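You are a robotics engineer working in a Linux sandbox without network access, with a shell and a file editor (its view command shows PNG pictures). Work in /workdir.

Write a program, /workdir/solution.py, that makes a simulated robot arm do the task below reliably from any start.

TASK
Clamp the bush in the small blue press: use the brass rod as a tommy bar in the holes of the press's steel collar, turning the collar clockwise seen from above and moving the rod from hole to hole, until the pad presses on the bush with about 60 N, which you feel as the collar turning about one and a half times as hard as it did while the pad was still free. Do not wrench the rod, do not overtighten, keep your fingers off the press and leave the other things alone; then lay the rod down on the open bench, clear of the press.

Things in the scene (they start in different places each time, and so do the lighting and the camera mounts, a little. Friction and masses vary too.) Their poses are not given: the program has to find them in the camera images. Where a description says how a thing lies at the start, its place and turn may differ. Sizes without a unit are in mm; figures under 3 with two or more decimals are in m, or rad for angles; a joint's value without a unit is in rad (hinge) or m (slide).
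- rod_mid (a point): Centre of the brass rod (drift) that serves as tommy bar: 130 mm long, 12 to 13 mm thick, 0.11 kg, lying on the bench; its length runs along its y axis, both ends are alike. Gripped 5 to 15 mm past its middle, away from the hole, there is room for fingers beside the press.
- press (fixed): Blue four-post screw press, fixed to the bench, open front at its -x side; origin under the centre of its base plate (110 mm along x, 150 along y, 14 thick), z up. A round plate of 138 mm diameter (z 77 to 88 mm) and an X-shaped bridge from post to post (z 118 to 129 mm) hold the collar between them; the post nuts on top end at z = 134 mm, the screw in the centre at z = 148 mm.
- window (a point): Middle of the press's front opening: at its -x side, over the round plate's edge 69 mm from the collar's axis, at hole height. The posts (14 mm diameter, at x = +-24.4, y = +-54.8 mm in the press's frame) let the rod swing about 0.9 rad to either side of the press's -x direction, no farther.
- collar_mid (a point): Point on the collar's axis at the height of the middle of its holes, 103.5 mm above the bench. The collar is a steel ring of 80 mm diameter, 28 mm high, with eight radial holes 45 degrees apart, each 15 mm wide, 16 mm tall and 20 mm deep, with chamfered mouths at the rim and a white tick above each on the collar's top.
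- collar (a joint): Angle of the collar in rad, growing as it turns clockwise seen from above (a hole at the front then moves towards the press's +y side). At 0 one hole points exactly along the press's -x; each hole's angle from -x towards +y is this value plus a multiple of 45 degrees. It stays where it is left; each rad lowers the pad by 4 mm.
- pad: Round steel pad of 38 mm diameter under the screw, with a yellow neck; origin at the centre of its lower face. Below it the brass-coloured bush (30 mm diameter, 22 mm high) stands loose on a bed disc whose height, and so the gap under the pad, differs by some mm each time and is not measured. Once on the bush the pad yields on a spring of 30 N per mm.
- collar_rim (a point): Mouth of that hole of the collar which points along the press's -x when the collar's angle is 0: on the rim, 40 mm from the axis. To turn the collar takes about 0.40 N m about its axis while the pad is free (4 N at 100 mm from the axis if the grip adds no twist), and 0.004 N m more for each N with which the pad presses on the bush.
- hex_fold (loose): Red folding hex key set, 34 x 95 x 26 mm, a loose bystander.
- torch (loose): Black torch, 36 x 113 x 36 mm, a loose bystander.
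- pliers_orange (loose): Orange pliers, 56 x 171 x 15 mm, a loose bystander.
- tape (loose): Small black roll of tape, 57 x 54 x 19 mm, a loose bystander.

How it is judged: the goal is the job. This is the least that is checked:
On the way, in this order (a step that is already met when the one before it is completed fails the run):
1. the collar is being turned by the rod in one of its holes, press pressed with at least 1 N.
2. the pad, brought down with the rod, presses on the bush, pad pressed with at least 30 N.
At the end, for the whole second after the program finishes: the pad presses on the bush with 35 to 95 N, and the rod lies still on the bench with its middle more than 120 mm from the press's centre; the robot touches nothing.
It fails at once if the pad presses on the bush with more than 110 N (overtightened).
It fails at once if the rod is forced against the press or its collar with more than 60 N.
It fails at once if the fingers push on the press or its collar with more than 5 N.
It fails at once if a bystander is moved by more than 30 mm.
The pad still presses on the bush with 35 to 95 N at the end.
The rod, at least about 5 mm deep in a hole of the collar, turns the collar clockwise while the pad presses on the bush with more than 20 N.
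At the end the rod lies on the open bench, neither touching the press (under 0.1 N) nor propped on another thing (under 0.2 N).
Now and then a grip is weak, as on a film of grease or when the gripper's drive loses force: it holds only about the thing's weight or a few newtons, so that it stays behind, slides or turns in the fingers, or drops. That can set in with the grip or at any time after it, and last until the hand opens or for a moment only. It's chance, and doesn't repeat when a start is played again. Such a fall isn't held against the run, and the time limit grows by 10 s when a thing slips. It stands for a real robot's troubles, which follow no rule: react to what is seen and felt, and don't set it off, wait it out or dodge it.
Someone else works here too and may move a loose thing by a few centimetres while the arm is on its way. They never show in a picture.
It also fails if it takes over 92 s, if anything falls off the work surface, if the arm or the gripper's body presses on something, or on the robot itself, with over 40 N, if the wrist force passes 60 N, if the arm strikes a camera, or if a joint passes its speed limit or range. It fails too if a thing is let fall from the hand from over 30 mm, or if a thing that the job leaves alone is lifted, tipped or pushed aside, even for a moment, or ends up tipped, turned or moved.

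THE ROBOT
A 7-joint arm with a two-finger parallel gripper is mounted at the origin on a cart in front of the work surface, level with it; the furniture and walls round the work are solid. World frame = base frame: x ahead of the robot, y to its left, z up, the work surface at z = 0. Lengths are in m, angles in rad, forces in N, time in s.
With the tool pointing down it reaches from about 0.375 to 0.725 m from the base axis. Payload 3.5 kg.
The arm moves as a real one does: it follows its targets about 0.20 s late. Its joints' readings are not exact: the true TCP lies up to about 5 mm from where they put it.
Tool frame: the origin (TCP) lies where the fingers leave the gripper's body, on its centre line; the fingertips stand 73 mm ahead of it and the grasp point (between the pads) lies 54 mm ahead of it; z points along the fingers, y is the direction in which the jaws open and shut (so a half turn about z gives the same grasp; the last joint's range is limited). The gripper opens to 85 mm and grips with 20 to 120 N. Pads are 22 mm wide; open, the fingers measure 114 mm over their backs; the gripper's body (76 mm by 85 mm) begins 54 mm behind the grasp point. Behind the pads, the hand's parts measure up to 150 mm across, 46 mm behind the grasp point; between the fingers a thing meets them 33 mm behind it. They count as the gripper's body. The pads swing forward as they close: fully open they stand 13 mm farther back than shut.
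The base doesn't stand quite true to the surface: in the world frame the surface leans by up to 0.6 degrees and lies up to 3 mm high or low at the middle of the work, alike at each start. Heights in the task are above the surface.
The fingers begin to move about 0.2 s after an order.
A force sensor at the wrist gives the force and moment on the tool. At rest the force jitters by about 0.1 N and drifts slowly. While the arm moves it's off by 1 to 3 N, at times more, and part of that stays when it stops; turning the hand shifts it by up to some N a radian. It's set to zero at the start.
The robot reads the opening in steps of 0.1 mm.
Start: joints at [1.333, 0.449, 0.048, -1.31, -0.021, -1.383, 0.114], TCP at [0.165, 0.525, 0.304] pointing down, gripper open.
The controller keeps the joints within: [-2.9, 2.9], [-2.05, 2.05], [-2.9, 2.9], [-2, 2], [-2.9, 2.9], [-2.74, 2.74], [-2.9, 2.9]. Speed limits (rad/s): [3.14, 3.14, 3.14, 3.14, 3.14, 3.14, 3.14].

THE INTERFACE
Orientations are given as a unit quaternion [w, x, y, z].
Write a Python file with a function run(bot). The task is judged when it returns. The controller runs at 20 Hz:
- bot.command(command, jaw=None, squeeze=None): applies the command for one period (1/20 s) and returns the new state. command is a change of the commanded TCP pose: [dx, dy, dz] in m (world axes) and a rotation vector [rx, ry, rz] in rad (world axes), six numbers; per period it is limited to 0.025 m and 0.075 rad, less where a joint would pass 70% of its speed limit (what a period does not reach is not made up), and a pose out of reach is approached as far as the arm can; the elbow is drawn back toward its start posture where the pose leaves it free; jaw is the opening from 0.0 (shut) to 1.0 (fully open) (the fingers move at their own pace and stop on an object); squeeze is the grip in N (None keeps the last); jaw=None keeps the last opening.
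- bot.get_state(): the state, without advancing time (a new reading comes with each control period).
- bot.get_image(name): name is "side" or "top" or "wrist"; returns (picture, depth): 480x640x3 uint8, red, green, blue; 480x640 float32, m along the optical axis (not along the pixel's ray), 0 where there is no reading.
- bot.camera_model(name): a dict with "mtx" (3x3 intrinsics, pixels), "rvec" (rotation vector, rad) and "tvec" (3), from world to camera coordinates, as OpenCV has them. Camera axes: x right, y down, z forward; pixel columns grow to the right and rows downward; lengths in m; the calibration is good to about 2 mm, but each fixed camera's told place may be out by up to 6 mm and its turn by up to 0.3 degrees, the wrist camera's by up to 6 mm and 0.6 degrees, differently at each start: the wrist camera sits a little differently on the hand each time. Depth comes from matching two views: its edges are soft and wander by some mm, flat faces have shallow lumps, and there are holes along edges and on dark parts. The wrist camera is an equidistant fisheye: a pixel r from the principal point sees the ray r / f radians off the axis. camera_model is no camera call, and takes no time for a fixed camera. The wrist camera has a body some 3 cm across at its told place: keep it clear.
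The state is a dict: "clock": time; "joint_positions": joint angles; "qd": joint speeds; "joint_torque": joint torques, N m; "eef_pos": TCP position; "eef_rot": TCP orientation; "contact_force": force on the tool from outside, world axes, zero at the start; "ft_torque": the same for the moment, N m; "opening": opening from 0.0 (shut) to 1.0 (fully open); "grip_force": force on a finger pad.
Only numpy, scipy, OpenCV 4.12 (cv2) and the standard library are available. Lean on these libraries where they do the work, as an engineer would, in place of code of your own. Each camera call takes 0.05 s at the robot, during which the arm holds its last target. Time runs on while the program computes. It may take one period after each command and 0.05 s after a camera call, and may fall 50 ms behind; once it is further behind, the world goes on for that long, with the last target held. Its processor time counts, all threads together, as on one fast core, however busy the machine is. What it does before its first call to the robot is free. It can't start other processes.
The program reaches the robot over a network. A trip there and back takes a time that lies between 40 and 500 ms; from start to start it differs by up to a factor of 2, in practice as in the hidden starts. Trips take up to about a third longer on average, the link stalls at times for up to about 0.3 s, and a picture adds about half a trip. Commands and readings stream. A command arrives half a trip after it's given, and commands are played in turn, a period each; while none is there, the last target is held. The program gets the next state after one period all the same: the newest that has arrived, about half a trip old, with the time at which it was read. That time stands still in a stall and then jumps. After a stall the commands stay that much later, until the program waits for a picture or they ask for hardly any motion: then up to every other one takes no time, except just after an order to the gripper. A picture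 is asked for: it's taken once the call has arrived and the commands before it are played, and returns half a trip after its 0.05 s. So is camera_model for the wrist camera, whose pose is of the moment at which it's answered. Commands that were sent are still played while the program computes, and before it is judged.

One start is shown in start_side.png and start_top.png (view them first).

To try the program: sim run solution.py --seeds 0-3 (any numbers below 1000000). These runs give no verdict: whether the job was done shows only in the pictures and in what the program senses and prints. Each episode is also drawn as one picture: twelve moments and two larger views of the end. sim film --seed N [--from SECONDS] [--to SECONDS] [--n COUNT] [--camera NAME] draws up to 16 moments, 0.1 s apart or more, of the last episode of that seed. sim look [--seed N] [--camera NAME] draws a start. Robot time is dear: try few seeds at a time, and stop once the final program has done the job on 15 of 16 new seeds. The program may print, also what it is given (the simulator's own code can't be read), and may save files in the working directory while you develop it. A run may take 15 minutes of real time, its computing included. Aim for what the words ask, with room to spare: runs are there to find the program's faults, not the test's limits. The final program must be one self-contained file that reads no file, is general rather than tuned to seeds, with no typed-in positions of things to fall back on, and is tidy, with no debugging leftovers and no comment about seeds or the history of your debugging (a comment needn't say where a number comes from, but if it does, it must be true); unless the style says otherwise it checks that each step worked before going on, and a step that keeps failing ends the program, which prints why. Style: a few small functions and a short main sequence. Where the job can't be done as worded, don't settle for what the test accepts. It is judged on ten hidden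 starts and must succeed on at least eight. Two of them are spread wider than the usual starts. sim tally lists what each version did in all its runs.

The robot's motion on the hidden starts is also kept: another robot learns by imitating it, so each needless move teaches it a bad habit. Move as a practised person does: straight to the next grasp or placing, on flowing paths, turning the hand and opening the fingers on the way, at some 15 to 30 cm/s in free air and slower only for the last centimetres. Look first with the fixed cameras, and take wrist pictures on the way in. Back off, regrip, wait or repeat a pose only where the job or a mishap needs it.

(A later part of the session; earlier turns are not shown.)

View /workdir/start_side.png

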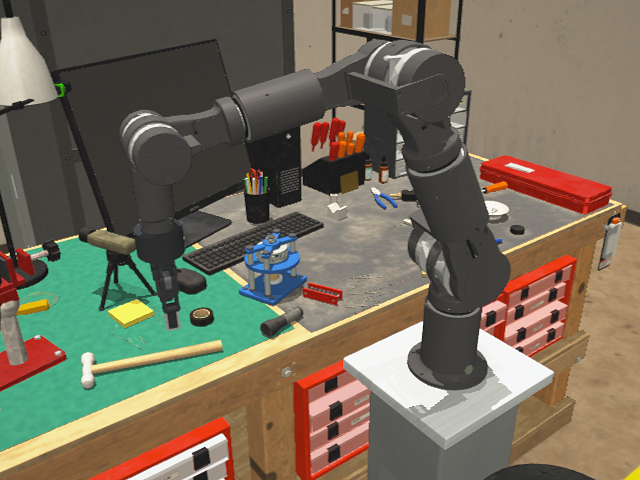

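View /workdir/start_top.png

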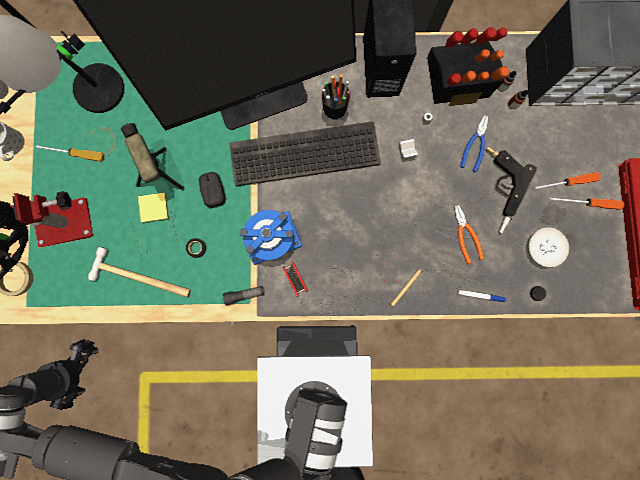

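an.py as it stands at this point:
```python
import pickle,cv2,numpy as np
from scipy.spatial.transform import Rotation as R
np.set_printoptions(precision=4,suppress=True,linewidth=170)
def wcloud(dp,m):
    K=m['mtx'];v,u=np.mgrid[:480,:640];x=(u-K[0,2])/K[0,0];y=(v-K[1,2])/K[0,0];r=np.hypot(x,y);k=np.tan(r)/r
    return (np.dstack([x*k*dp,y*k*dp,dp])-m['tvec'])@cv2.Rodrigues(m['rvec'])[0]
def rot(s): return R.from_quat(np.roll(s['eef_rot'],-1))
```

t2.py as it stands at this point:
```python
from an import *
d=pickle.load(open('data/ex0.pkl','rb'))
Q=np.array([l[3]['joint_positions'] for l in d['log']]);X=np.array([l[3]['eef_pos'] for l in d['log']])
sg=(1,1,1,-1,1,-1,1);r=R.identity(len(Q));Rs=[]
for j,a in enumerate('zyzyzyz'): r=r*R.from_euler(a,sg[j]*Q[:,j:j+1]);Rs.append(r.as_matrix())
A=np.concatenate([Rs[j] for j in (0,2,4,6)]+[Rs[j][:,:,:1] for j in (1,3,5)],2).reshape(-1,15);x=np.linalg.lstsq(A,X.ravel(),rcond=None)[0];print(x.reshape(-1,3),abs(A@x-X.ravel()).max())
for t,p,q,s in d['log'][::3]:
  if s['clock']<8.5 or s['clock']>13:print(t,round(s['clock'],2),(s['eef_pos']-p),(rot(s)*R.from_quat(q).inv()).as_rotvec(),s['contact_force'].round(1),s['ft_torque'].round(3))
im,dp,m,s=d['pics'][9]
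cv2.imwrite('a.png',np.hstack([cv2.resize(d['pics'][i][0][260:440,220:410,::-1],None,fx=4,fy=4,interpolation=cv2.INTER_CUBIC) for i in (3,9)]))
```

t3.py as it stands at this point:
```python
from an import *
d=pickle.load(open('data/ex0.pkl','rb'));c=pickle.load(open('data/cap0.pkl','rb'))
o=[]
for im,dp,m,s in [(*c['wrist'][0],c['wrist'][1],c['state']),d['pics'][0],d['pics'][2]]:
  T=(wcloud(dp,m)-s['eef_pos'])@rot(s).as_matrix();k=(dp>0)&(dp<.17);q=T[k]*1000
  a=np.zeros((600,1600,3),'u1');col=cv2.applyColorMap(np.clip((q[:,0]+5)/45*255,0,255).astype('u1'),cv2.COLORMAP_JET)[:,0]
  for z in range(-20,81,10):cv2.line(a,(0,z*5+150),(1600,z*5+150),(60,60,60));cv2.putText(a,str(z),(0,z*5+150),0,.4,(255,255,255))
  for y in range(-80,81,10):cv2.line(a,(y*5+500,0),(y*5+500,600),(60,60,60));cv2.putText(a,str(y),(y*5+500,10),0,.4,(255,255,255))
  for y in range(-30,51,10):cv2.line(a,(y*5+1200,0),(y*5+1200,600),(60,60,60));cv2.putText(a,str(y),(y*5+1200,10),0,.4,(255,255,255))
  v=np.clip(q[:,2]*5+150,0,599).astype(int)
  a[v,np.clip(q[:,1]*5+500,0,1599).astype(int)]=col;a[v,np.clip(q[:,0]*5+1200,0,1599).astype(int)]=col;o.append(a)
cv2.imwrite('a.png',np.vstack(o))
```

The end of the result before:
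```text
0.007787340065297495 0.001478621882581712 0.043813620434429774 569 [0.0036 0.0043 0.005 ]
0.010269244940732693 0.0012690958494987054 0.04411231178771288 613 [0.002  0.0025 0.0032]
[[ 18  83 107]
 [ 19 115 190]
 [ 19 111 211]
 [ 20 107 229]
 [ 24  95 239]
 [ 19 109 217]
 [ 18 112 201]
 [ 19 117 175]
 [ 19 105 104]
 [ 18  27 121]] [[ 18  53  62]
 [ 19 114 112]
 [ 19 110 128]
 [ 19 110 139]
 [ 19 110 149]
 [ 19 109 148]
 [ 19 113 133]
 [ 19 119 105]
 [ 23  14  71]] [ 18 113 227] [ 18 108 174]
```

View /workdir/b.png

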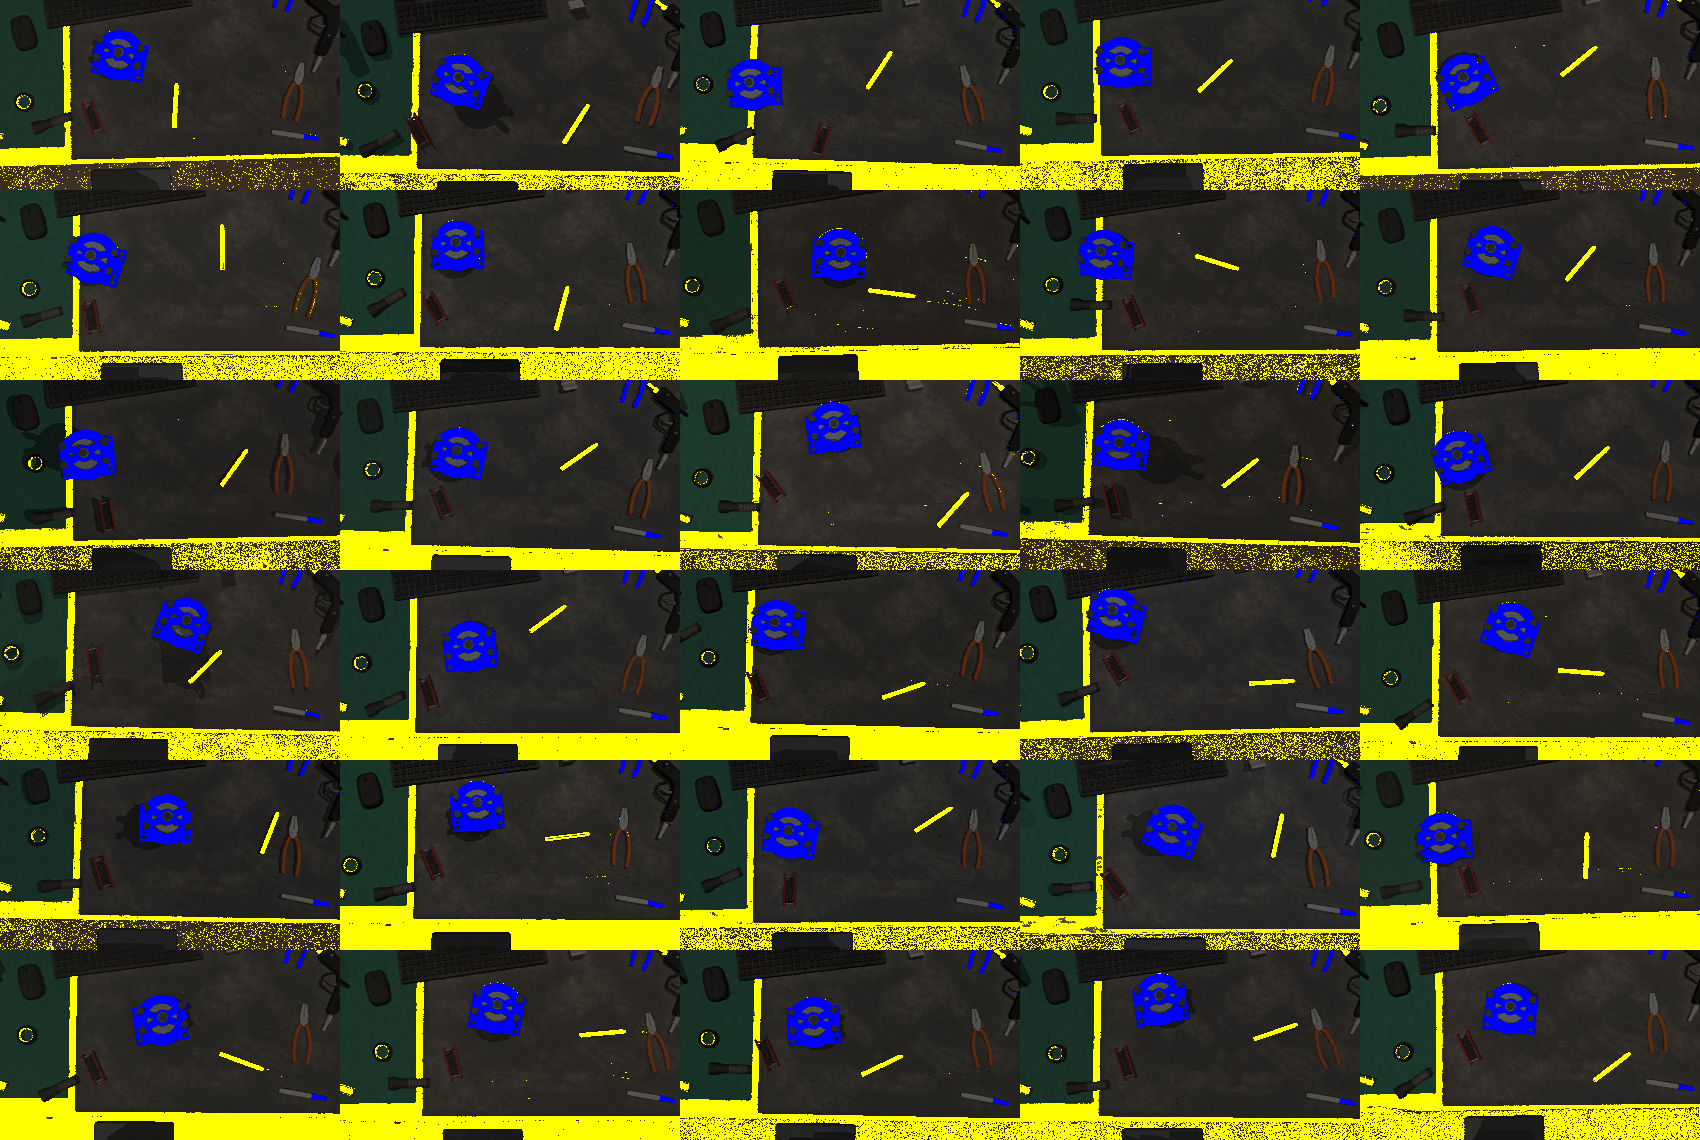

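```bash
cd /workdir; cat > solution.py <<'E'
"""Clamp the bush in the screw press, using the brass rod as a tommy bar.

A pose is [x, y, z, yaw, pitch, roll] of the TCP; with all angles zero the hand points down.
The rod is held along the tool's x axis, with its working end (the tip) under the wrist camera.
Angles round the press count from its front towards its +y side, as the collar's does.
"""
from collections import namedtuple

import cv2
import numpy as np
from scipy.optimize import least_squares
from scipy.spatial.transform import Rotation

DT = 0.05
UP = np.array([0.0, 0.0, 1.0])

ROD_LENGTH, ROD_RADIUS = 0.130, 0.0063
PLATE_RADIUS, PLATE_TOP, HOLE_HEIGHT = 0.069, 0.088, 0.1035
POST_ANGLE = np.arctan2(54.8, 24.4)
HOLE_STEP = np.pi / 4
SWING_START, SWING_END = -0.82, 0.76        # hole angles between which the rod clears the posts
TIP_IN, TIP_OUT, TIP_LOOK = 0.0225, 0.050, 0.074    # distances of the tip from the collar's axis
BEARING_RADIUS = 0.036                      # where the rod bears on the side of the hole
PLAY = 0.06                                 # angle by which the loaded rod leads its hole
PAD_GOAL, PAD_ENOUGH = 60.0, 52.0
PAD_PER_RAD = 120.0                         # 4 mm per rad on 30 N per mm
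FREE_TORQUE, TORQUE_PER_N = 0.40, 0.004

FINGERTIP = np.array([0.0, 0.0, 0.073])
GRIP_DEPTH = 0.0655                         # tool z of the held rod's axis
GRIP_OFFSET = 0.009                         # of the grip behind the rod's middle
JAW_OPEN, SQUEEZE = 0.38, 120.0
INNER_REACH = 0.415                         # least distance of the TCP from the origin
CELL, MAP_CORNER, MAP_SHAPE = 0.005, np.array([0.2, -0.6]), (130, 240)

View = namedtuple("View", "hsv points eye pose")    # points: world frame, NaN without depth
Rod = namedtuple("Rod", "middle axis")              # lying somewhere, world frame
Grip = namedtuple("Grip", "tip droop")              # in the hand, tool frame


class Failure(Exception):
    """The job cannot go on."""


class Slip(Exception):
    """The rod is not firmly in the hand."""


class Miss(Exception):
    """The rod did not engage a hole."""


# ---------------------------------------------------------------- geometry

def rotation(pose):
    return Rotation.from_euler("ZYX", [pose[3], pose[4], pose[5] + np.pi])


def to_world(pose, points):
    return points @ rotation(pose).as_matrix().T + pose[:3]


def to_tool(pose, points):
    return (points - pose[:3]) @ rotation(pose).as_matrix()


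def pose_with(tool_point, world_point, yaw, pitch=0.0, roll=0.0):
    """The pose that puts a point of the tool frame on a point of the world."""
    pose = np.array([0.0, 0.0, 0.0, yaw, pitch, roll])
    pose[:3] = world_point - to_world(pose, tool_point)
    return pose


def shifted(pose, shift):
    return pose + np.r_[shift, 0.0, 0.0, 0.0]


def wrap(angle, period=2 * np.pi):
    return (angle + period / 2) % period - period / 2


def heading(yaw):
    return np.array([np.cos(yaw), np.sin(yaw), 0.0])


def reachable(pose):
    """The pose, raised where the arm cannot fold far enough for it."""
    least = np.sqrt(max(INNER_REACH ** 2 - pose[0] ** 2 - pose[1] ** 2, 0.0))
    return shifted(pose, max(least - pose[2], 0.0) * UP)


def trajectory(poses, speed, spin=1.25, blend=0.4):
    """One pose per period along the waypoints, with rounded corners and soft ends."""
    poses = np.array(poses)
    legs = np.diff(poses, axis=0)
    times = np.maximum(np.linalg.norm(legs[:, :3], axis=1) / speed, np.linalg.norm(legs[:, 3:], axis=1) / spin)
    times = np.r_[0.0, np.cumsum(times + 1e-6)]
    window = np.hanning(int(round(blend / DT)) + 2)[1:-1]
    clock = np.arange(2 - len(window), times[-1] / DT + len(window)) * DT
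    return np.column_stack([np.convolve(np.interp(clock, times, column), window / window.sum(), "valid")
                            for column in poses.T])


# ---------------------------------------------------------------- robot

def pixel_rays(matrix, fisheye):
    """Each pixel's ray in the camera frame, scaled to unit depth."""
    row, column = np.mgrid[:480, :640].astype(np.float32)
    x, y = (column - matrix[0, 2]) / matrix[0, 0], (row - matrix[1, 2]) / matrix[1, 1]
    angle = np.maximum(np.hypot(x, y), 1e-6)
    scale = np.tan(angle) / angle if fisheye else 1.0
    return np.dstack([x * scale, y * scale, np.ones_like(x)]).astype(np.float32)


def camera_pose(model):
    turn = cv2.Rodrigues(np.asarray(model["rvec"], float))[0].T
    return turn, -turn @ np.ravel(model["tvec"])


def make_view(picture, depth, rays, turn, eye, pose):
    depth = np.where(depth > 0, depth, cv2.medianBlur(depth, 5))
    depth[depth <= 0] = np.nan
    points = cv2.transform(rays * depth[..., None], np.c_[turn, eye])
    return View(cv2.cvtColor(picture, cv2.COLOR_RGB2HSV), points, eye, pose)


class Arm:
    """The robot, commanded by absolute poses, and its cameras."""

    def __init__(self, bot):
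        self.bot, self.state = bot, bot.get_state()
        self.goal = np.zeros(6)
        self.goal = self.pose()
        model = bot.camera_model("wrist")
        turn, eye = camera_pose(model)
        self.rays = pixel_rays(np.asarray(model["mtx"]), fisheye=True)
        self.camera_turn = rotation(self.goal).as_matrix().T @ turn
        self.camera_place = to_tool(self.goal, eye)
        self.camera_place -= mount_error(self.wrist_view())

    def pose(self):
        turn = Rotation.from_quat(np.roll(self.state["eef_rot"], -1)) * Rotation.from_euler("x", np.pi)
        angles = self.goal[3:] + wrap(turn.as_euler("ZYX") - self.goal[3:])
        return np.r_[self.state["eef_pos"], angles]

    def wrench(self):
        return np.r_[self.state["contact_force"], self.state["ft_torque"]]

    def step(self, pose, **gripper):
        turn = (rotation(pose) * rotation(self.goal).inv()).as_rotvec()
        self.state = self.bot.command(np.r_[pose[:3] - self.goal[:3], turn], **gripper)
        self.goal = np.array(pose)

    def move(self, *poses, speed=0.28, blend=0.4, until=None, **gripper):
        """Flow through the poses. True if `until` ended the move early."""
        for pose in trajectory([self.goal, *poses], speed, blend=blend):
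            self.step(pose, **gripper)
            gripper = {}
            if until and until():
                return True
        return False

    def settle(self, rate=0.03):
        """Let the arm catch up with its target, until no joint is faster than `rate`."""
        for count in range(25):
            self.step(self.goal)
            if count >= 1 and np.abs(self.state["qd"]).max() < rate:
                return

    def anchor(self, tool_point):
        """At rest: take out the controller's standing error at this point of the tool."""
        pose = self.pose()
        if np.abs(pose[3:] - self.goal[3:]).max() > 0.03:
            self.goal = pose
        self.goal[:3] += to_world(pose, tool_point) - to_world(self.goal, tool_point)

    def open(self):
        for _ in range(25):
            self.step(self.goal, jaw=JAW_OPEN)
            if self.state["opening"] > JAW_OPEN - 0.1:
                return

    def holds(self):
        return 0.05 < self.state["opening"] < 0.2

    def grip_is_weak(self):
        return not self.holds() or self.state["grip_force"] < 0.5 * SQUEEZE

    def wrist_view(self):
        picture, depth = self.bot.get_image("wrist")
        self.state = self.bot.get_state()
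        pose = self.pose()
        turn = rotation(pose).as_matrix() @ self.camera_turn
        return make_view(picture, depth, self.rays, turn, to_world(pose, self.camera_place), pose)

    def top_view(self):
        model = self.bot.camera_model("top")
        rays = pixel_rays(np.asarray(model["mtx"]), fisheye=False)
        return make_view(*self.bot.get_image("top"), rays, *camera_pose(model), None)


# ---------------------------------------------------------------- seeing

def brass(view):
    mask = cv2.inRange(view.hsv, (15, 68, 55), (29, 160, 255))
    return cv2.morphologyEx(mask, cv2.MORPH_CLOSE, np.ones((3, 3), np.uint8)) > 0


def blue(view):
    return cv2.inRange(view.hsv, (99, 110, 30), (116, 255, 255)) > 0


def grown(mask, pixels):
    return cv2.dilate(mask.astype(np.uint8), np.ones((2 * pixels + 1,) * 2, np.uint8)) > 0


def blobs(view, mask, least):
    """The points of each connected patch of at least `least` pixels."""
    mask = mask & np.isfinite(view.points[..., 2])
    _, labels, stats, _ = cv2.connectedComponentsWithStats(mask.astype(np.uint8))
    return [view.points[y:y + h, x:x + w][labels[y:y + h, x:x + w] == label].astype(float)
            for label, (x, y, w, h, area) in enumerate(stats) if label and area >= least]


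def mount_error(view):
    """Error of the wrist camera's told place, from flat faces of the fully open fingers."""
    x, y, z = to_tool(view.pose, view.points[240:].reshape(-1, 3)).T
    pads = (abs(z - 0.037) < 0.009) & (abs(x) < 0.03) & (abs(y) < 0.07)
    front = np.percentile(x[pads], 85)
    inner = pads & (abs(x - front + 0.0125) < 0.0055)
    centre = (np.median(y[inner & (y > 0)]) + np.median(y[inner & (y < 0)])) / 2
    knuckles = (abs(x - front + 0.012) < 0.004) & (abs(abs(y - centre) - 0.0555) < 0.0025) & (abs(z - 0.006) < 0.012)
    error = np.array([front - 0.011, centre, np.median(z[knuckles]) - 0.0075])
    if not np.linalg.norm(error) < 0.015:
        raise Failure("the wrist camera does not show the open fingers where they must be")
    return error


def rod_in(view, mask):
    """The patch of the mask that is shaped most like the rod, or None."""
    best, best_misfit = None, 1.0
    for points in blobs(view, mask, 80):
        centre = points.mean(axis=0)
        axis = np.linalg.eigh(np.cov(points.T))[1][:, 2]
        across = np.cross(UP, axis) / np.hypot(*axis[:2])
        over = np.cross(axis, across)
        along, side, height = np.array([axis, across, over]) @ (points - centre).T
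        ends = np.percentile(along, [0.2, 99.8])
        width = np.ptp(np.percentile(side, [2, 98]))
        misfit = np.hypot((np.ptp(ends) - ROD_LENGTH) / 0.045, (width - 0.012) / 0.006)
        if misfit < best_misfit:
            ridge = np.median(height[abs(side) <= np.percentile(abs(side), 30)])
            best, best_misfit = Rod(centre + ends.mean() * axis + (ridge - ROD_RADIUS) * over, axis), misfit
    return best


def grip_in(view):
    """How the rod sits in the hand, or None if it is not there."""
    x, y, z = to_tool(view.pose, view.points[brass(view)]).T
    ahead = (x > 0.016) & (x < 0.135) & (abs(y) < 0.009) & (z > 0.0) & (z < 0.14)
    ridge = ahead & (abs(y) < 0.004)
    if ridge.sum() < 200:
        return None
    core = z + np.sqrt(np.maximum(ROD_RADIUS ** 2 - y ** 2, 0.0))
    near = ridge
    for tolerance in (0.015, 0.005, 0.002):
        slope, level = np.polyfit(x[near], core[near], 1)
        off_line = abs(core - slope * x - level)
        near = ridge & (off_line < max(tolerance, np.median(off_line[ridge])))
    reach = np.percentile(x[near], 99.7)
    end = ahead & (off_line < 0.004) & (x > reach - 0.03)
    sideways = np.percentile(y[end], [5, 95]).mean() if end.any() else 0.0
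    return Grip(np.array([reach, sideways, slope * reach + level]), np.arctan(slope))


class Bench:
    """The work surface's plane and a map of where it is bare."""

    def __init__(self, view):
        self.plane = np.zeros(3)
        self.bare = np.zeros(MAP_SHAPE, np.uint8)
        self.update(view, flat=0.008)

    def level(self, points):
        return points[..., 0] * self.plane[0] + points[..., 1] * self.plane[1] + self.plane[2]

    def height(self, points):
        return points[..., 2] - self.level(points)

    def update(self, view, flat=0.004):
        stride = 1 if view.pose is None else 3
        points = cv2.blur(view.points, (3, 3))[::stride, ::stride].reshape(-1, 3)
        cells = (points[:, :2] - MAP_CORNER) / CELL
        inside = (cells[:, 0] >= 0) & (cells[:, 1] >= 0) & (cells[:, 0] < MAP_SHAPE[0]) & (cells[:, 1] < MAP_SHAPE[1])
        points, cells = points[inside], cells[inside].astype(int)
        sample = points[::10].astype(float)
        for tolerance in (0.02, 0.006, 0.003):
            on = sample[abs(self.height(sample)) < tolerance]
            if len(on) > 100:
                self.plane = np.linalg.lstsq(np.c_[on[:, :2], np.ones(len(on))], on[:, 2], rcond=None)[0]
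        height = self.height(points)
        self.bare[tuple(cells[abs(height) < flat].T)] = 1
        self.bare[tuple(cells[(height > flat) & (height < 0.04)].T)] = 0

    def rod_from_top(self, view):
        height = self.height(view.points)
        in_reach = (view.points[..., 0] > 0.2) & (np.hypot(view.points[..., 0], view.points[..., 1]) < 0.82)
        off_edge = cv2.erode((height < -0.05).astype(np.uint8), np.ones((3, 3), np.uint8))
        raised = cv2.blur(np.nan_to_num(height).clip(-0.01, 0.02), (3, 3)) > 0.004
        rod = rod_in(view, brass(view) & in_reach & grown(raised, 3) & ~grown(off_edge, 9))
        return rod and Rod(np.r_[rod.middle[:2], self.level(rod.middle) + ROD_RADIUS],
                           heading(np.arctan2(rod.axis[1], rod.axis[0])))

    def rod_from_wrist(self, view):
        self.update(view)
        return rod_in(view, brass(view) & (self.height(view.points) > 0.004))

    def free_spot(self, press, near, yaw):
        """The place closest to `near` where the rod can lie along `yaw` with room all round."""
        room = cv2.distanceTransform(np.pad(self.bare, 1), cv2.DIST_L2, 5)[1:-1, 1:-1] * CELL
        half = np.round(heading(yaw)[1::-1] * ROD_LENGTH / 2 / CELL).astype(int)
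        outline = cv2.line(np.zeros((29, 29), np.uint8), (14 - half).tolist(), (14 + half).tolist(), 1)
        room = cv2.erode(room, outline).ravel()
        spots = (np.indices(MAP_SHAPE).reshape(2, -1).T + 0.5) * CELL + MAP_CORNER
        from_base = np.linalg.norm(spots, axis=1)
        good = (room > 0.036) & (from_base > INNER_REACH + 0.012) & (from_base < 0.68)
        good &= np.linalg.norm(spots - press.centre, axis=1) > 0.16
        good &= np.linalg.norm(spots + 0.065 * heading(yaw)[:2] - press.centre, axis=1) > 0.125
        if not good.any():
            raise Failure("there is no free place on the bench for the rod")
        cost = np.linalg.norm(spots - near[:2], axis=1) + 5 * np.maximum(0.055 - room, 0)
        spot = spots[good][cost[good].argmin()]
        return np.r_[spot, self.level(spot) + ROD_RADIUS]


class Press:
    """Where the press stands, how far its collar is turned and what turning it has felt like."""

    def __init__(self, view, bench):
        height = bench.height(view.points)
        patches = blobs(view, grown(blue(view), 2) & (height > 0.06) & (height < 0.16), 600)
        if not patches:
            raise Failure("the press is not in the top camera's picture")
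        points = max(patches, key=len)
        bridge = points[bench.height(points) > 0.112, :2]
        self.centre = bridge.mean(axis=0)
        short_side = np.linalg.eigh(np.cov(bridge.T))[1][:, 0]
        self.yaw = wrap(np.arctan2(short_side[1], short_side[0]), np.pi)
        self.base = bench.level(self.centre)
        self.collar = 0.0
        self.felt = []                      # (collar angle, torque) while it turned

    def point(self, angle, radius, height=HOLE_HEIGHT):
        return np.r_[self.centre, self.base + height] - radius * heading(self.yaw - angle)

    def polar(self, points):
        """Angle, radius and height of world points."""
        dx, dy = self.centre[0] - points[..., 0], self.centre[1] - points[..., 1]
        return wrap(self.yaw - np.arctan2(dy, dx)), np.hypot(dx, dy), points[..., 2] - self.base

    def aim(self, grip, angle, radius, height=HOLE_HEIGHT):
        """The pose in which the level rod points at the axis, its tip at the given place."""
        return pose_with(grip.tip, self.point(angle, radius, height), self.yaw - angle, -grip.droop)

    def clearance(self, points):
        """Least distance of the points from a cylinder round the frame and a box round the base."""
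        angle, radius, height = self.polar(points)
        frame = np.maximum(radius - 0.073, height - 0.15)
        base = np.max([abs(radius * np.cos(angle)) - 0.055, abs(radius * np.sin(angle)) - 0.075, height - 0.02], axis=0)
        return np.minimum(frame, base).min()

    def locate(self, view):
        """Refine axis and height from the round plate in a wrist picture."""
        _, radius, height = self.polar(view.points[:240])
        plate = blue(view)[:240] & (radius < 0.09) & (abs(height - PLATE_TOP) < 0.014)
        if plate.sum() < 1000:
            raise Miss("the press's plate is not in the wrist picture")
        top = np.median(height[plate])
        plate &= abs(height - top) < 0.003
        rim = view.points[:240][plate & grown(~plate, 1) & grown(height < 0.05, 4)][:, :2].astype(float)
        if len(rim) < 60:
            raise Miss("the rim of the press's plate is hidden")
        self.base += top - PLATE_TOP
        for scale in (0.004, 0.0007):
            self.centre = least_squares(lambda c: np.linalg.norm(rim - c, axis=1) - (PLATE_RADIUS - 0.001),
                                        self.centre, loss="cauchy", f_scale=scale).x

    def read_collar(self, view):
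        """Refine the yaw from a post's nut, then find the holes by their floors in the collar's side."""
        points = view.points[:240].reshape(-1, 3)
        points = points[points[:, 2] > self.base + 0.092]
        angle, radius, height = self.polar(points)
        nut = (abs(height - 0.134) < 0.0025) & (abs(radius - 0.06) < 0.013) & (abs(angle + POST_ANGLE) < 0.35)
        if nut.sum() > 300:
            self.yaw -= np.median(angle[nut]) + POST_ANGLE
        angle = self.polar(points)[0]
        side = (height < 0.114) & (abs(radius - 0.037) < 0.007)
        angle, height = angle[side], height[side]
        bins = [(at, height[abs(angle - at) < 0.015]) for at in self.polar(view.eye)[0] + np.arange(-0.5, 0.51, 0.02)]
        profile = np.array([(at, np.median(heights)) for at, heights in bins if len(heights) >= 4])
        if len(profile) < 30:
            raise Miss("the collar's side is not in the wrist picture")
        waves = np.c_[np.cos(8 * profile[:, 0]), np.sin(8 * profile[:, 0]), np.ones(len(profile))]
        cosine, sine, _ = np.linalg.lstsq(waves, -profile[:, 1].clip(0.097, 0.103), rcond=None)[0]
        if np.hypot(cosine, sine) < 0.0012:
            raise Miss("the collar's holes cannot be made out")
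        self.collar += wrap(np.arctan2(sine, cosine) / 8 - self.collar, HOLE_STEP)

    def pad_force(self):
        """From the collar's angle past the knee where the flat torque began to rise."""
        if len(self.felt) < 6:
            return 0.0
        angle, torque = np.array(self.felt).T
        knees = angle.max() - np.arange(0.0, 1.0, 0.01)
        shapes = 1 + np.maximum(angle - knees[:, None], 0) * PAD_PER_RAD * TORQUE_PER_N / FREE_TORQUE
        best = np.argmax((shapes @ torque) ** 2 / (shapes ** 2).sum(axis=1))
        return PAD_PER_RAD * max(self.collar - knees[best], 0.0) if best > 8 else 0.0

    def next_hole(self):
        """The hole that allows the longest swing, or the nearest that allows the swing still needed."""
        hole = SWING_START + (self.collar - SWING_START + 0.03) % HOLE_STEP - 0.03
        return hole + HOLE_STEP if self.pad_force() > 20 and hole + HOLE_STEP < SWING_END - 0.6 else hole


# ---------------------------------------------------------------- picking up and laying down

def hand_outline():
    """Tool-frame points on the lower faces of the fingers, links, body and camera."""
    faces = [(0.0, 0.011, 0.027, 0.073), (0.0, 0.015, 0.052, 0.02), (0.0, 0.018, 0.064, -0.01),
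             (0.0, 0.04, 0.04, 0.0), (0.074, 0.02, 0.026, -0.05)]
    return np.array([(x + i * dx, j * dy, z) for x, dx, dy, z in faces for i in (-1, 0, 1) for j in (-1, 0, 1)])


def grasp_pose(rod, press, hand_yaw):
    """The grasp with the least turning that keeps the hand off the press."""
    outline, options = hand_outline(), []
    bearing = np.arctan2(rod.middle[1], rod.middle[0])
    for axis in (rod.axis, -rod.axis):
        yaw = bearing + wrap(np.arctan2(axis[1], axis[0]) - bearing)
        if abs(yaw - bearing) < 2.6:
            turning = abs(yaw - hand_yaw) + abs(yaw - press.yaw - 0.3)
            options += [(turning + 25 * abs(lean) + 800 * abs(offset - GRIP_OFFSET), rod.middle - offset * axis, yaw, lean)
                        for offset in (GRIP_OFFSET, 0.025, 0.045, -0.025, -0.045) for lean in (0, 0.12, -0.12, 0.24, -0.24)]
    for _, place, yaw, lean in sorted(options, key=lambda option: option[0]):
        pose = pose_with(GRIP_DEPTH * UP, place + 0.014 * abs(lean) * UP, yaw, roll=lean)
        if press.clearance(to_world(pose, outline)) > 0.006 and np.linalg.norm(pose[:3]) > INNER_REACH - 0.01:
            return pose
    raise Failure("the rod lies where the hand cannot get at it")


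def over_press(start, end, press):
    """Waypoints for the empty hand: straight, but high enough over the press and not too near the base."""
    poses = np.linspace(start, end, 25)[1:]
    if np.linalg.norm(end[:2] - start[:2]) > 0.06:
        poses[:, :2] *= np.maximum(min(0.4, np.hypot(*end[:2])) / np.hypot(poses[:, 0], poses[:, 1]), 1)[:, None]
        floor = np.interp(press.polar(poses[:, :3])[1], [0.13, 0.26], [0.26, 0.12])
        poses[:, 2] = np.maximum(poses[:, 2], np.maximum.accumulate(floor[::-1])[::-1])
    return [*map(reachable, poses), end]


def round_press(start, end, press):
    """Waypoints for the hand with the rod: straight, but bent to keep off the press."""
    poses = np.linspace(start, end, 15)
    radius = press.polar(poses[:, :3])[1]
    least = np.linspace(min(radius[0], 0.18), min(radius[-1], 0.18), len(poses))
    poses[:, :2] = press.centre + (poses[:, :2] - press.centre) * np.maximum(least / radius, 1)[:, None]
    return [*map(reachable, poses)]


def search_rod(arm, bench, press):
    """Find the rod again: from where the hand is, then from higher up, then with the top camera."""
    arm.settle()
    rod = bench.rod_from_wrist(arm.wrist_view())
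    if rod is None:
        arm.move(np.r_[arm.goal[:2], 0.32, arm.goal[3], 0.0, 0.0])
        arm.settle(0.1)
        rod = bench.rod_from_wrist(arm.wrist_view()) or bench.rod_from_top(arm.top_view())
    if rod is None:
        raise Failure("the rod is nowhere to be seen")
    return rod


def hover_over(arm, bench, press, rod):
    """Bring the open hand above the rod, following it if it has moved. Returns rod and grasp."""
    for _ in range(5):
        hover = reachable(shifted(grasp_pose(rod, press, arm.goal[3]), 0.06 * UP))
        arm.move(*over_press(arm.goal, hover, press), speed=0.3, jaw=JAW_OPEN)
        arm.settle(0.05)
        seen = bench.rod_from_wrist(arm.wrist_view())
        arm.anchor(FINGERTIP)
        if seen and np.linalg.norm(seen.middle - rod.middle) < 0.022:
            return seen, grasp_pose(seen, press, arm.goal[3])
        rod = seen or search_rod(arm, bench, press)
    raise Failure("the rod does not stay where it is seen")


def close_on_rod(arm):
    """Shut the fingers, giving way upwards if they come to press on something."""
    rest = arm.wrench()[2]
    for _ in range(22):
        give = 0.0003 if arm.wrench()[2] - rest > 8 else 0.0
        arm.step(shifted(arm.goal, give * UP), jaw=0.0, squeeze=SQUEEZE)
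        if not arm.grip_is_weak() and arm.state["grip_force"] > 0.85 * SQUEEZE:
            return
    raise Slip("the fingers did not close firmly on the rod")


def pick_up(arm, bench, press, rod):
    """Grasp the rod and, if it reaches into the press, draw it out along its own axis."""
    rod, grasp = hover_over(arm, bench, press, rod)
    hover, rest = arm.goal.copy(), arm.wrench()[2]
    if arm.move(shifted(grasp, 0.02 * UP), grasp, speed=np.array([0.15, 0.05]), blend=0.25,
                until=lambda: arm.wrench()[2] - rest > 8):
        arm.move(hover, blend=0.1)
        raise Slip("the fingers met something on the way down to the rod")
    close_on_rod(arm)
    outward = rod.axis * np.sign(rod.axis[:2] @ (rod.middle[:2] - press.centre))
    inside = 0.08 - press.polar(rod.middle - outward * ROD_LENGTH / 2)[1]
    if inside > 0:
        arm.move(shifted(arm.goal, 0.002 * UP), reachable(shifted(arm.goal, 0.002 * UP + (inside + 0.01) * outward)),
                 speed=0.06, blend=0.2)


def lay_down(arm, bench, press, grip):
    """Put the rod on the nearest free stretch of bench and open the hand."""
    yaw = arm.goal[3]
    middle = grip.tip - ROD_LENGTH / 2 * np.array([np.cos(grip.droop), 0.0, np.sin(grip.droop)])
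    pitch = np.clip(-grip.droop, -0.3, 0.3)
    slant = abs(grip.droop + pitch)
    spot = bench.free_spot(press, to_world(arm.goal, middle), yaw)
    down = pose_with(middle, spot + (0.001 + ROD_LENGTH / 2 * np.sin(slant)) * UP, yaw, pitch)
    down[2] += max(0.001 - bench.height(to_world(down, hand_outline())).min(), 0.0)
    inside = max(0.085 - press.polar(to_world(arm.goal, grip.tip))[1], 0.0)
    above = shifted(down, np.clip(arm.goal[2] - down[2], 0.015, 0.06) * UP)
    way = round_press(shifted(arm.goal, -inside * heading(yaw)), above, press)
    rest = arm.wrench()[2]
    arm.move(*way, shifted(down, 0.012 * UP), down, speed=np.r_[[0.22] * len(way), 0.15, 0.03], blend=0.3,
             until=lambda: not arm.holds() or arm.wrench()[2] - rest > 8)
    arm.open()


def let_go(arm, bench, press):
    """After a slip: open the hand, first setting the rod down unless it already rests on something."""
    arm.settle(0.1)
    grip = grip_in(arm.wrist_view())
    if grip and arm.holds():
        in_press = press.polar(to_world(arm.pose(), grip.tip))[1] < 0.04
        on_bench = bench.height(to_world(arm.pose(), FINGERTIP)) < 0.008
        if not in_press and not on_bench:
            lay_down(arm, bench, press, grip)
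    arm.open()
    if bench.height(to_world(arm.goal, FINGERTIP)) < 0.04:
        arm.move(reachable(shifted(arm.goal, 0.06 * UP)))


# ---------------------------------------------------------------- working the press

def checked_grip(arm, view, before=None):
    """The grip seen in the picture, if it is fit for the work and has not shifted."""
    grip = grip_in(view)
    if grip is None or arm.grip_is_weak():
        raise Slip("the hand has lost its hold on the rod")
    if not 0.068 < grip.tip[0] < 0.085 or abs(grip.droop) > 0.1:
        raise Slip("the rod sits badly in the fingers")
    if before and np.linalg.norm(grip.tip - before.tip) > 0.004:
        raise Slip("the rod has shifted in the fingers")
    return grip


def look_at_press(arm, bench, press, before=None):
    """Measure rod and press in one wrist picture, so that the camera's errors cancel."""
    arm.settle()
    view = arm.wrist_view()
    grip = checked_grip(arm, view, before)
    press.locate(view)
    arm.anchor(grip.tip)
    return view, grip


def approach_press(arm, bench, press):
    """Carry the rod to the press's front, from where the camera sees into the holes."""
    usual = Grip(np.array([ROD_LENGTH / 2 + GRIP_OFFSET, 0.0, GRIP_DEPTH]), 0.0)
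    look = press.aim(usual, -0.35, TIP_LOOK, HOLE_HEIGHT + 0.015)
    lifted = shifted(arm.goal, max(0.06 - bench.height(to_world(arm.goal, FINGERTIP)), 0.0) * UP)
    if arm.move(*round_press(lifted, look, press), speed=0.25, until=arm.grip_is_weak):
        raise Slip("the grip gave way on the way to the press")
    view, grip = look_at_press(arm, bench, press)
    press.read_collar(view)
    return grip


def line_up(arm, bench, press, grip, hole):
    """Swing the tip round the collar to just in front of the hole."""
    start = press.polar(to_world(arm.goal, grip.tip))
    way = [press.aim(grip, *place) for place in np.linspace(start, (hole, TIP_OUT, HOLE_HEIGHT), 16)[1:]]
    if arm.move(*map(reachable, way[:-1]), way[-1], speed=0.2, blend=0.3, until=arm.grip_is_weak):
        raise Slip("the grip gave way between two holes")
    return look_at_press(arm, bench, press, grip)[1]


def give_way(force, slack):
    """One period's yielding to that part of a force which exceeds `slack`."""
    return np.clip(2.5e-5 * (force - np.clip(force, -slack, slack)), -3e-4, 3e-4)


def insert(arm, press, grip, hole, rest):
    """Slide the rod into the hole, yielding sideways to the chamfers."""
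    start, inward = arm.goal.copy(), heading(press.yaw - hole)
    way = [start] + [press.aim(grip, hole, radius) for radius in (0.043, 0.035, TIP_IN)]
    trim = np.zeros(3)
    for pose in trajectory(way, np.array([0.05, 0.018, 0.03]), blend=0.2):
        force = (arm.wrench() - rest)[:3]
        if -force @ inward > 8 or np.linalg.norm(force) > 20:
            arm.move(start, blend=0.05)
            raise Miss("the rod did not enter the hole")
        trim += give_way(force - (force @ inward) * inward, 2.5)
        arm.step(shifted(pose, trim))


def feel_collar(arm, press, grip, rest):
    """Angle of the hole that the rod pushes on, and the torque on the collar.

    The rod bears on one spot, so the wrist's moment, far steadier than its force, gives the torque.
    """
    pose = arm.pose()
    bearing = to_world(pose, grip.tip - [BEARING_RADIUS - TIP_IN, 0.0, 0.0])
    lever = press.polar(pose[:3])[1] - BEARING_RADIUS
    return press.polar(bearing)[0] - PLAY, -(arm.wrench() - rest)[5] / lever * BEARING_RADIUS


def swing(arm, press, grip, hole, rest):
    """Turn the collar until the posts are near or the pad presses hard enough. Returns a mishap or None."""
    offset = press.collar - hole
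    angle, rate, lift, slack, clock = hole, 0.0, 0.0, 0, None
    for _ in range(200):
        reached, torque = feel_collar(arm, press, grip, rest)
        force = (arm.wrench() - rest)[:3]
        if arm.grip_is_weak():
            return Slip("the grip gave way while turning")
        if np.linalg.norm(force) > 35:
            return Miss("the collar resists too much")
        if reached > hole + 0.1 and arm.state["clock"] != clock:
            clock = arm.state["clock"]
            slack = slack + 1 if torque < 0.35 * FREE_TORQUE else 0
            if slack > 3:
                return Miss("the rod does not bear on the collar")
            if not slack:
                press.collar = offset + reached
                press.felt.append((press.collar, torque))
        left = min(SWING_END, press.collar - offset + (PAD_GOAL - press.pad_force()) / PAD_PER_RAD) + PLAY - angle
        if left < 0.004:
            return None
        rate = min(rate + 2.0 * DT, 0.55, np.sqrt(3.0 * left), left / DT)
        angle += rate * DT
        lift += give_way(force[2], 2.5)
        arm.step(press.aim(grip, angle, TIP_IN, HOLE_HEIGHT + lift))
    return Miss("the collar does not turn")


def withdraw(arm, bench, press, grip, hole):
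    """Ease off to the middle of the hole, draw the rod out and see that it came along."""
    arm.move(press.aim(grip, hole, TIP_IN + 0.002), press.aim(grip, hole, TIP_OUT), speed=0.08, blend=0.2)
    arm.settle(0.15)
    view = arm.wrist_view()
    bench.update(view)
    return checked_grip(arm, view, grip)


def stroke(arm, bench, press, grip):
    """Use one hole: in, round and out again."""
    hole = press.next_hole()
    offset = press.collar - hole
    grip = line_up(arm, bench, press, grip, hole)
    rest = arm.wrench()
    insert(arm, press, grip, hole, rest)
    mishap = swing(arm, press, grip, hole, rest)
    arm.settle(0.1)
    reached, torque = feel_collar(arm, press, grip, rest)
    if mishap is None or torque > 0.35 * FREE_TORQUE:
        press.collar = max(press.collar, offset + reached)
    grip = withdraw(arm, bench, press, grip, max(reached, hole))
    if mishap:
        raise mishap
    return grip


def tighten(arm, bench, press, rod):
    """Fetch the rod and work the collar until the bush is clamped. Returns the grip, if there still is one."""
    grip, in_hand, mishaps = None, False, 0
    while press.pad_force() < PAD_ENOUGH:
        try:
            if not in_hand:
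                pick_up(arm, bench, press, rod or search_rod(arm, bench, press))
                in_hand = True
            grip = stroke(arm, bench, press, grip or approach_press(arm, bench, press))
        except (Slip, Miss) as mishap:
            print(f"{arm.state['clock']:.1f} s: {mishap}")
            grip, mishaps = None, mishaps + 1
            if isinstance(mishap, Slip) or mishaps > 5:
                let_go(arm, bench, press)
                rod, in_hand = None, False
            if mishaps > 5:
                raise Failure(f"too many mishaps, the last being that {mishap}") from mishap
    return grip


def put_away(arm, bench, press, grip):
    """Lay the rod on the open bench, lift the hand off and see that the rod lies well."""
    for _ in range(3):
        if grip:
            lay_down(arm, bench, press, grip)
            arm.move(reachable(shifted(arm.goal, 0.08 * UP)))
        rod = search_rod(arm, bench, press)
        line = rod.middle + np.linspace(-0.5, 0.5, 14)[:, None] * ROD_LENGTH * rod.axis
        if press.polar(rod.middle)[1] > 0.13 and press.clearance(line) > 0.012 and bench.height(line).max() < 0.011:
            return
        try:
            pick_up(arm, bench, press, rod)
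            arm.move(reachable(shifted(arm.goal, 0.05 * UP)))
            grip = grip_in(arm.wrist_view())
        except Slip:
            grip = None
        if grip is None:
            let_go(arm, bench, press)
    raise Failure("the rod could not be laid on the open bench")


def run(bot):
    try:
        arm = Arm(bot)
        view = arm.top_view()
        bench = Bench(view)
        press = Press(view, bench)
        rod = bench.rod_from_top(view)
        if rod is None:
            raise Failure("the rod is not in the top camera's picture")
        grip = tighten(arm, bench, press, rod)
        put_away(arm, bench, press, grip)
        print(f"Done: the pad presses on the bush with about {press.pad_force():.0f} N.")
    except Failure as failure:
        print(f"Stopped: {failure}.")
E
cat > t5.py <<'E'
from an import *
import solution as S,time
d=pickle.load(open('data/ex0.pkl','rb'));c=pickle.load(open('data/cap0.pkl','rb'))
for im,dp,m in ((*c['top'][0],c['top'][1]),d['top']):
  t=time.time();v=S.make_view(im,dp,S.pixel_rays(m['mtx'],False),*S.camera_pose(m),None);b=S.Bench(v);p=S.Press(v,b);print(b.plane,p.centre,p.yaw,b.rod_from_top(v),time.time()-t)
o=[b.bare.copy()]
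class B:
  i=0
  def get_state(s):return d['pics'][s.i][3]
  def camera_model(s,n):return d['pics'][s.i][2]
  def get_image(s,n):return d['pics'][s.i][:2]
bot=B();a=S.Arm(bot);print(a.camera_place)
for bot.i in (1,2,3):
  t=time.time();r=b.rod_from_wrist(a.wrist_view());print(r,S.grasp_pose(r,p,1.2),time.time()-t)
for bot.i in (8,9,10):
  t=time.time();v=a.wrist_view();g=S.grip_in(v);p.locate(v);p.read_collar(v);b.update(v);print(g,p.centre,p.base,p.yaw,p.collar,p.collar-p.yaw,time.time()-t)
  u,w={8:(160+700/5,(690-500)/5),9:(160+662/5,(1265-1000)/5),10:(160+392/5,(1655-1500)/5)}[bot.i]
  print('  tick',p.polar(v.points[int(w)-1,int(u)]))
o.append(b.bare);cv2.imwrite('a.png',cv2.resize(np.vstack(o)[::-1,::-1]*255,None,fx=4,fy=4,interpolation=0))
print(b.free_spot(p,np.array([.44,.04]),-.8))
E
python3 t5.py
```

View /workdir/a.png

```text
[ 0.0063 -0.0001 -0.0004] [0.5662 0.0744] -0.03684598720520338 Rod(middle=array([ 0.3909, -0.2756,  0.0084]), axis=array([-0.133 ,  0.9911,  0.    ])) 0.05070328712463379
[ 0.0071 -0.0011 -0.0014] [ 0.5287 -0.0519] -0.16813272709913107 Rod(middle=array([ 0.3204, -0.3089,  0.0075]), axis=array([-0.7256,  0.6881,  0.    ])) 0.03232264518737793
[ 0.0749  0.0058 -0.0647]
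Rod(middle=array([ 0.324 , -0.3064,  0.0023]), axis=array([-0.7125,  0.7016, -0.0046])) [ 0.3176 -0.3001  0.0678 -0.7777  0.      0.    ] 0.011587381362915039
Rod(middle=array([ 0.3213, -0.308 ,  0.0042]), axis=array([-0.7164,  0.6976, -0.006 ])) [ 0.3148 -0.3017  0.0697 -0.7721  0.      0.    ] 0.009479522705078125
Rod(middle=array([ 0.3216, -0.3089,  0.0042]), axis=array([-0.7187,  0.6953, -0.0047])) [ 0.3151 -0.3027  0.0697 -0.7688  0.      0.    ] 0.00973057746887207
Grip(tip=array([0.0706, 0.    , 0.0731]), droop=np.float64(0.023851153521399545)) [ 0.5318 -0.0509] -0.0010565375089645378 -0.09185580844112584 -0.01750383534023159 0.07435197310089425 0.020435571670532227
  tick (np.float64(-0.02479431547099198), np.float64(0.038172007933619315), np.float64(0.11874938803911209))
Grip(tip=array([ 0.0706, -0.    ,  0.0731]), droop=np.float64(0.023921211216195545)) [ 0.5319 -0.0509] -0.0011924137473106377 -0.08272836738540157 -0.012646597090511635 0.07008177029488993 0.01996588706970215
  tick (np.float64(-0.01455590411005403), np.float64(0.03851744887351249), np.float64(0.11918115663528442))
Grip(tip=array([ 0.0706, -0.0002,  0.0731]), droop=np.float64(0.022814577706859584)) [ 0.5317 -0.0513] -0.0011427332758903496 -0.066697584315496 0.0026769150689227583 0.06937449938441875 0.017637968063354492
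  tick (np.float64(0.014135122913328857), np.float64(0.037660389474845714), np.float64(0.11710638600587844))
[ 0.5075 -0.2225  0.0064]
```

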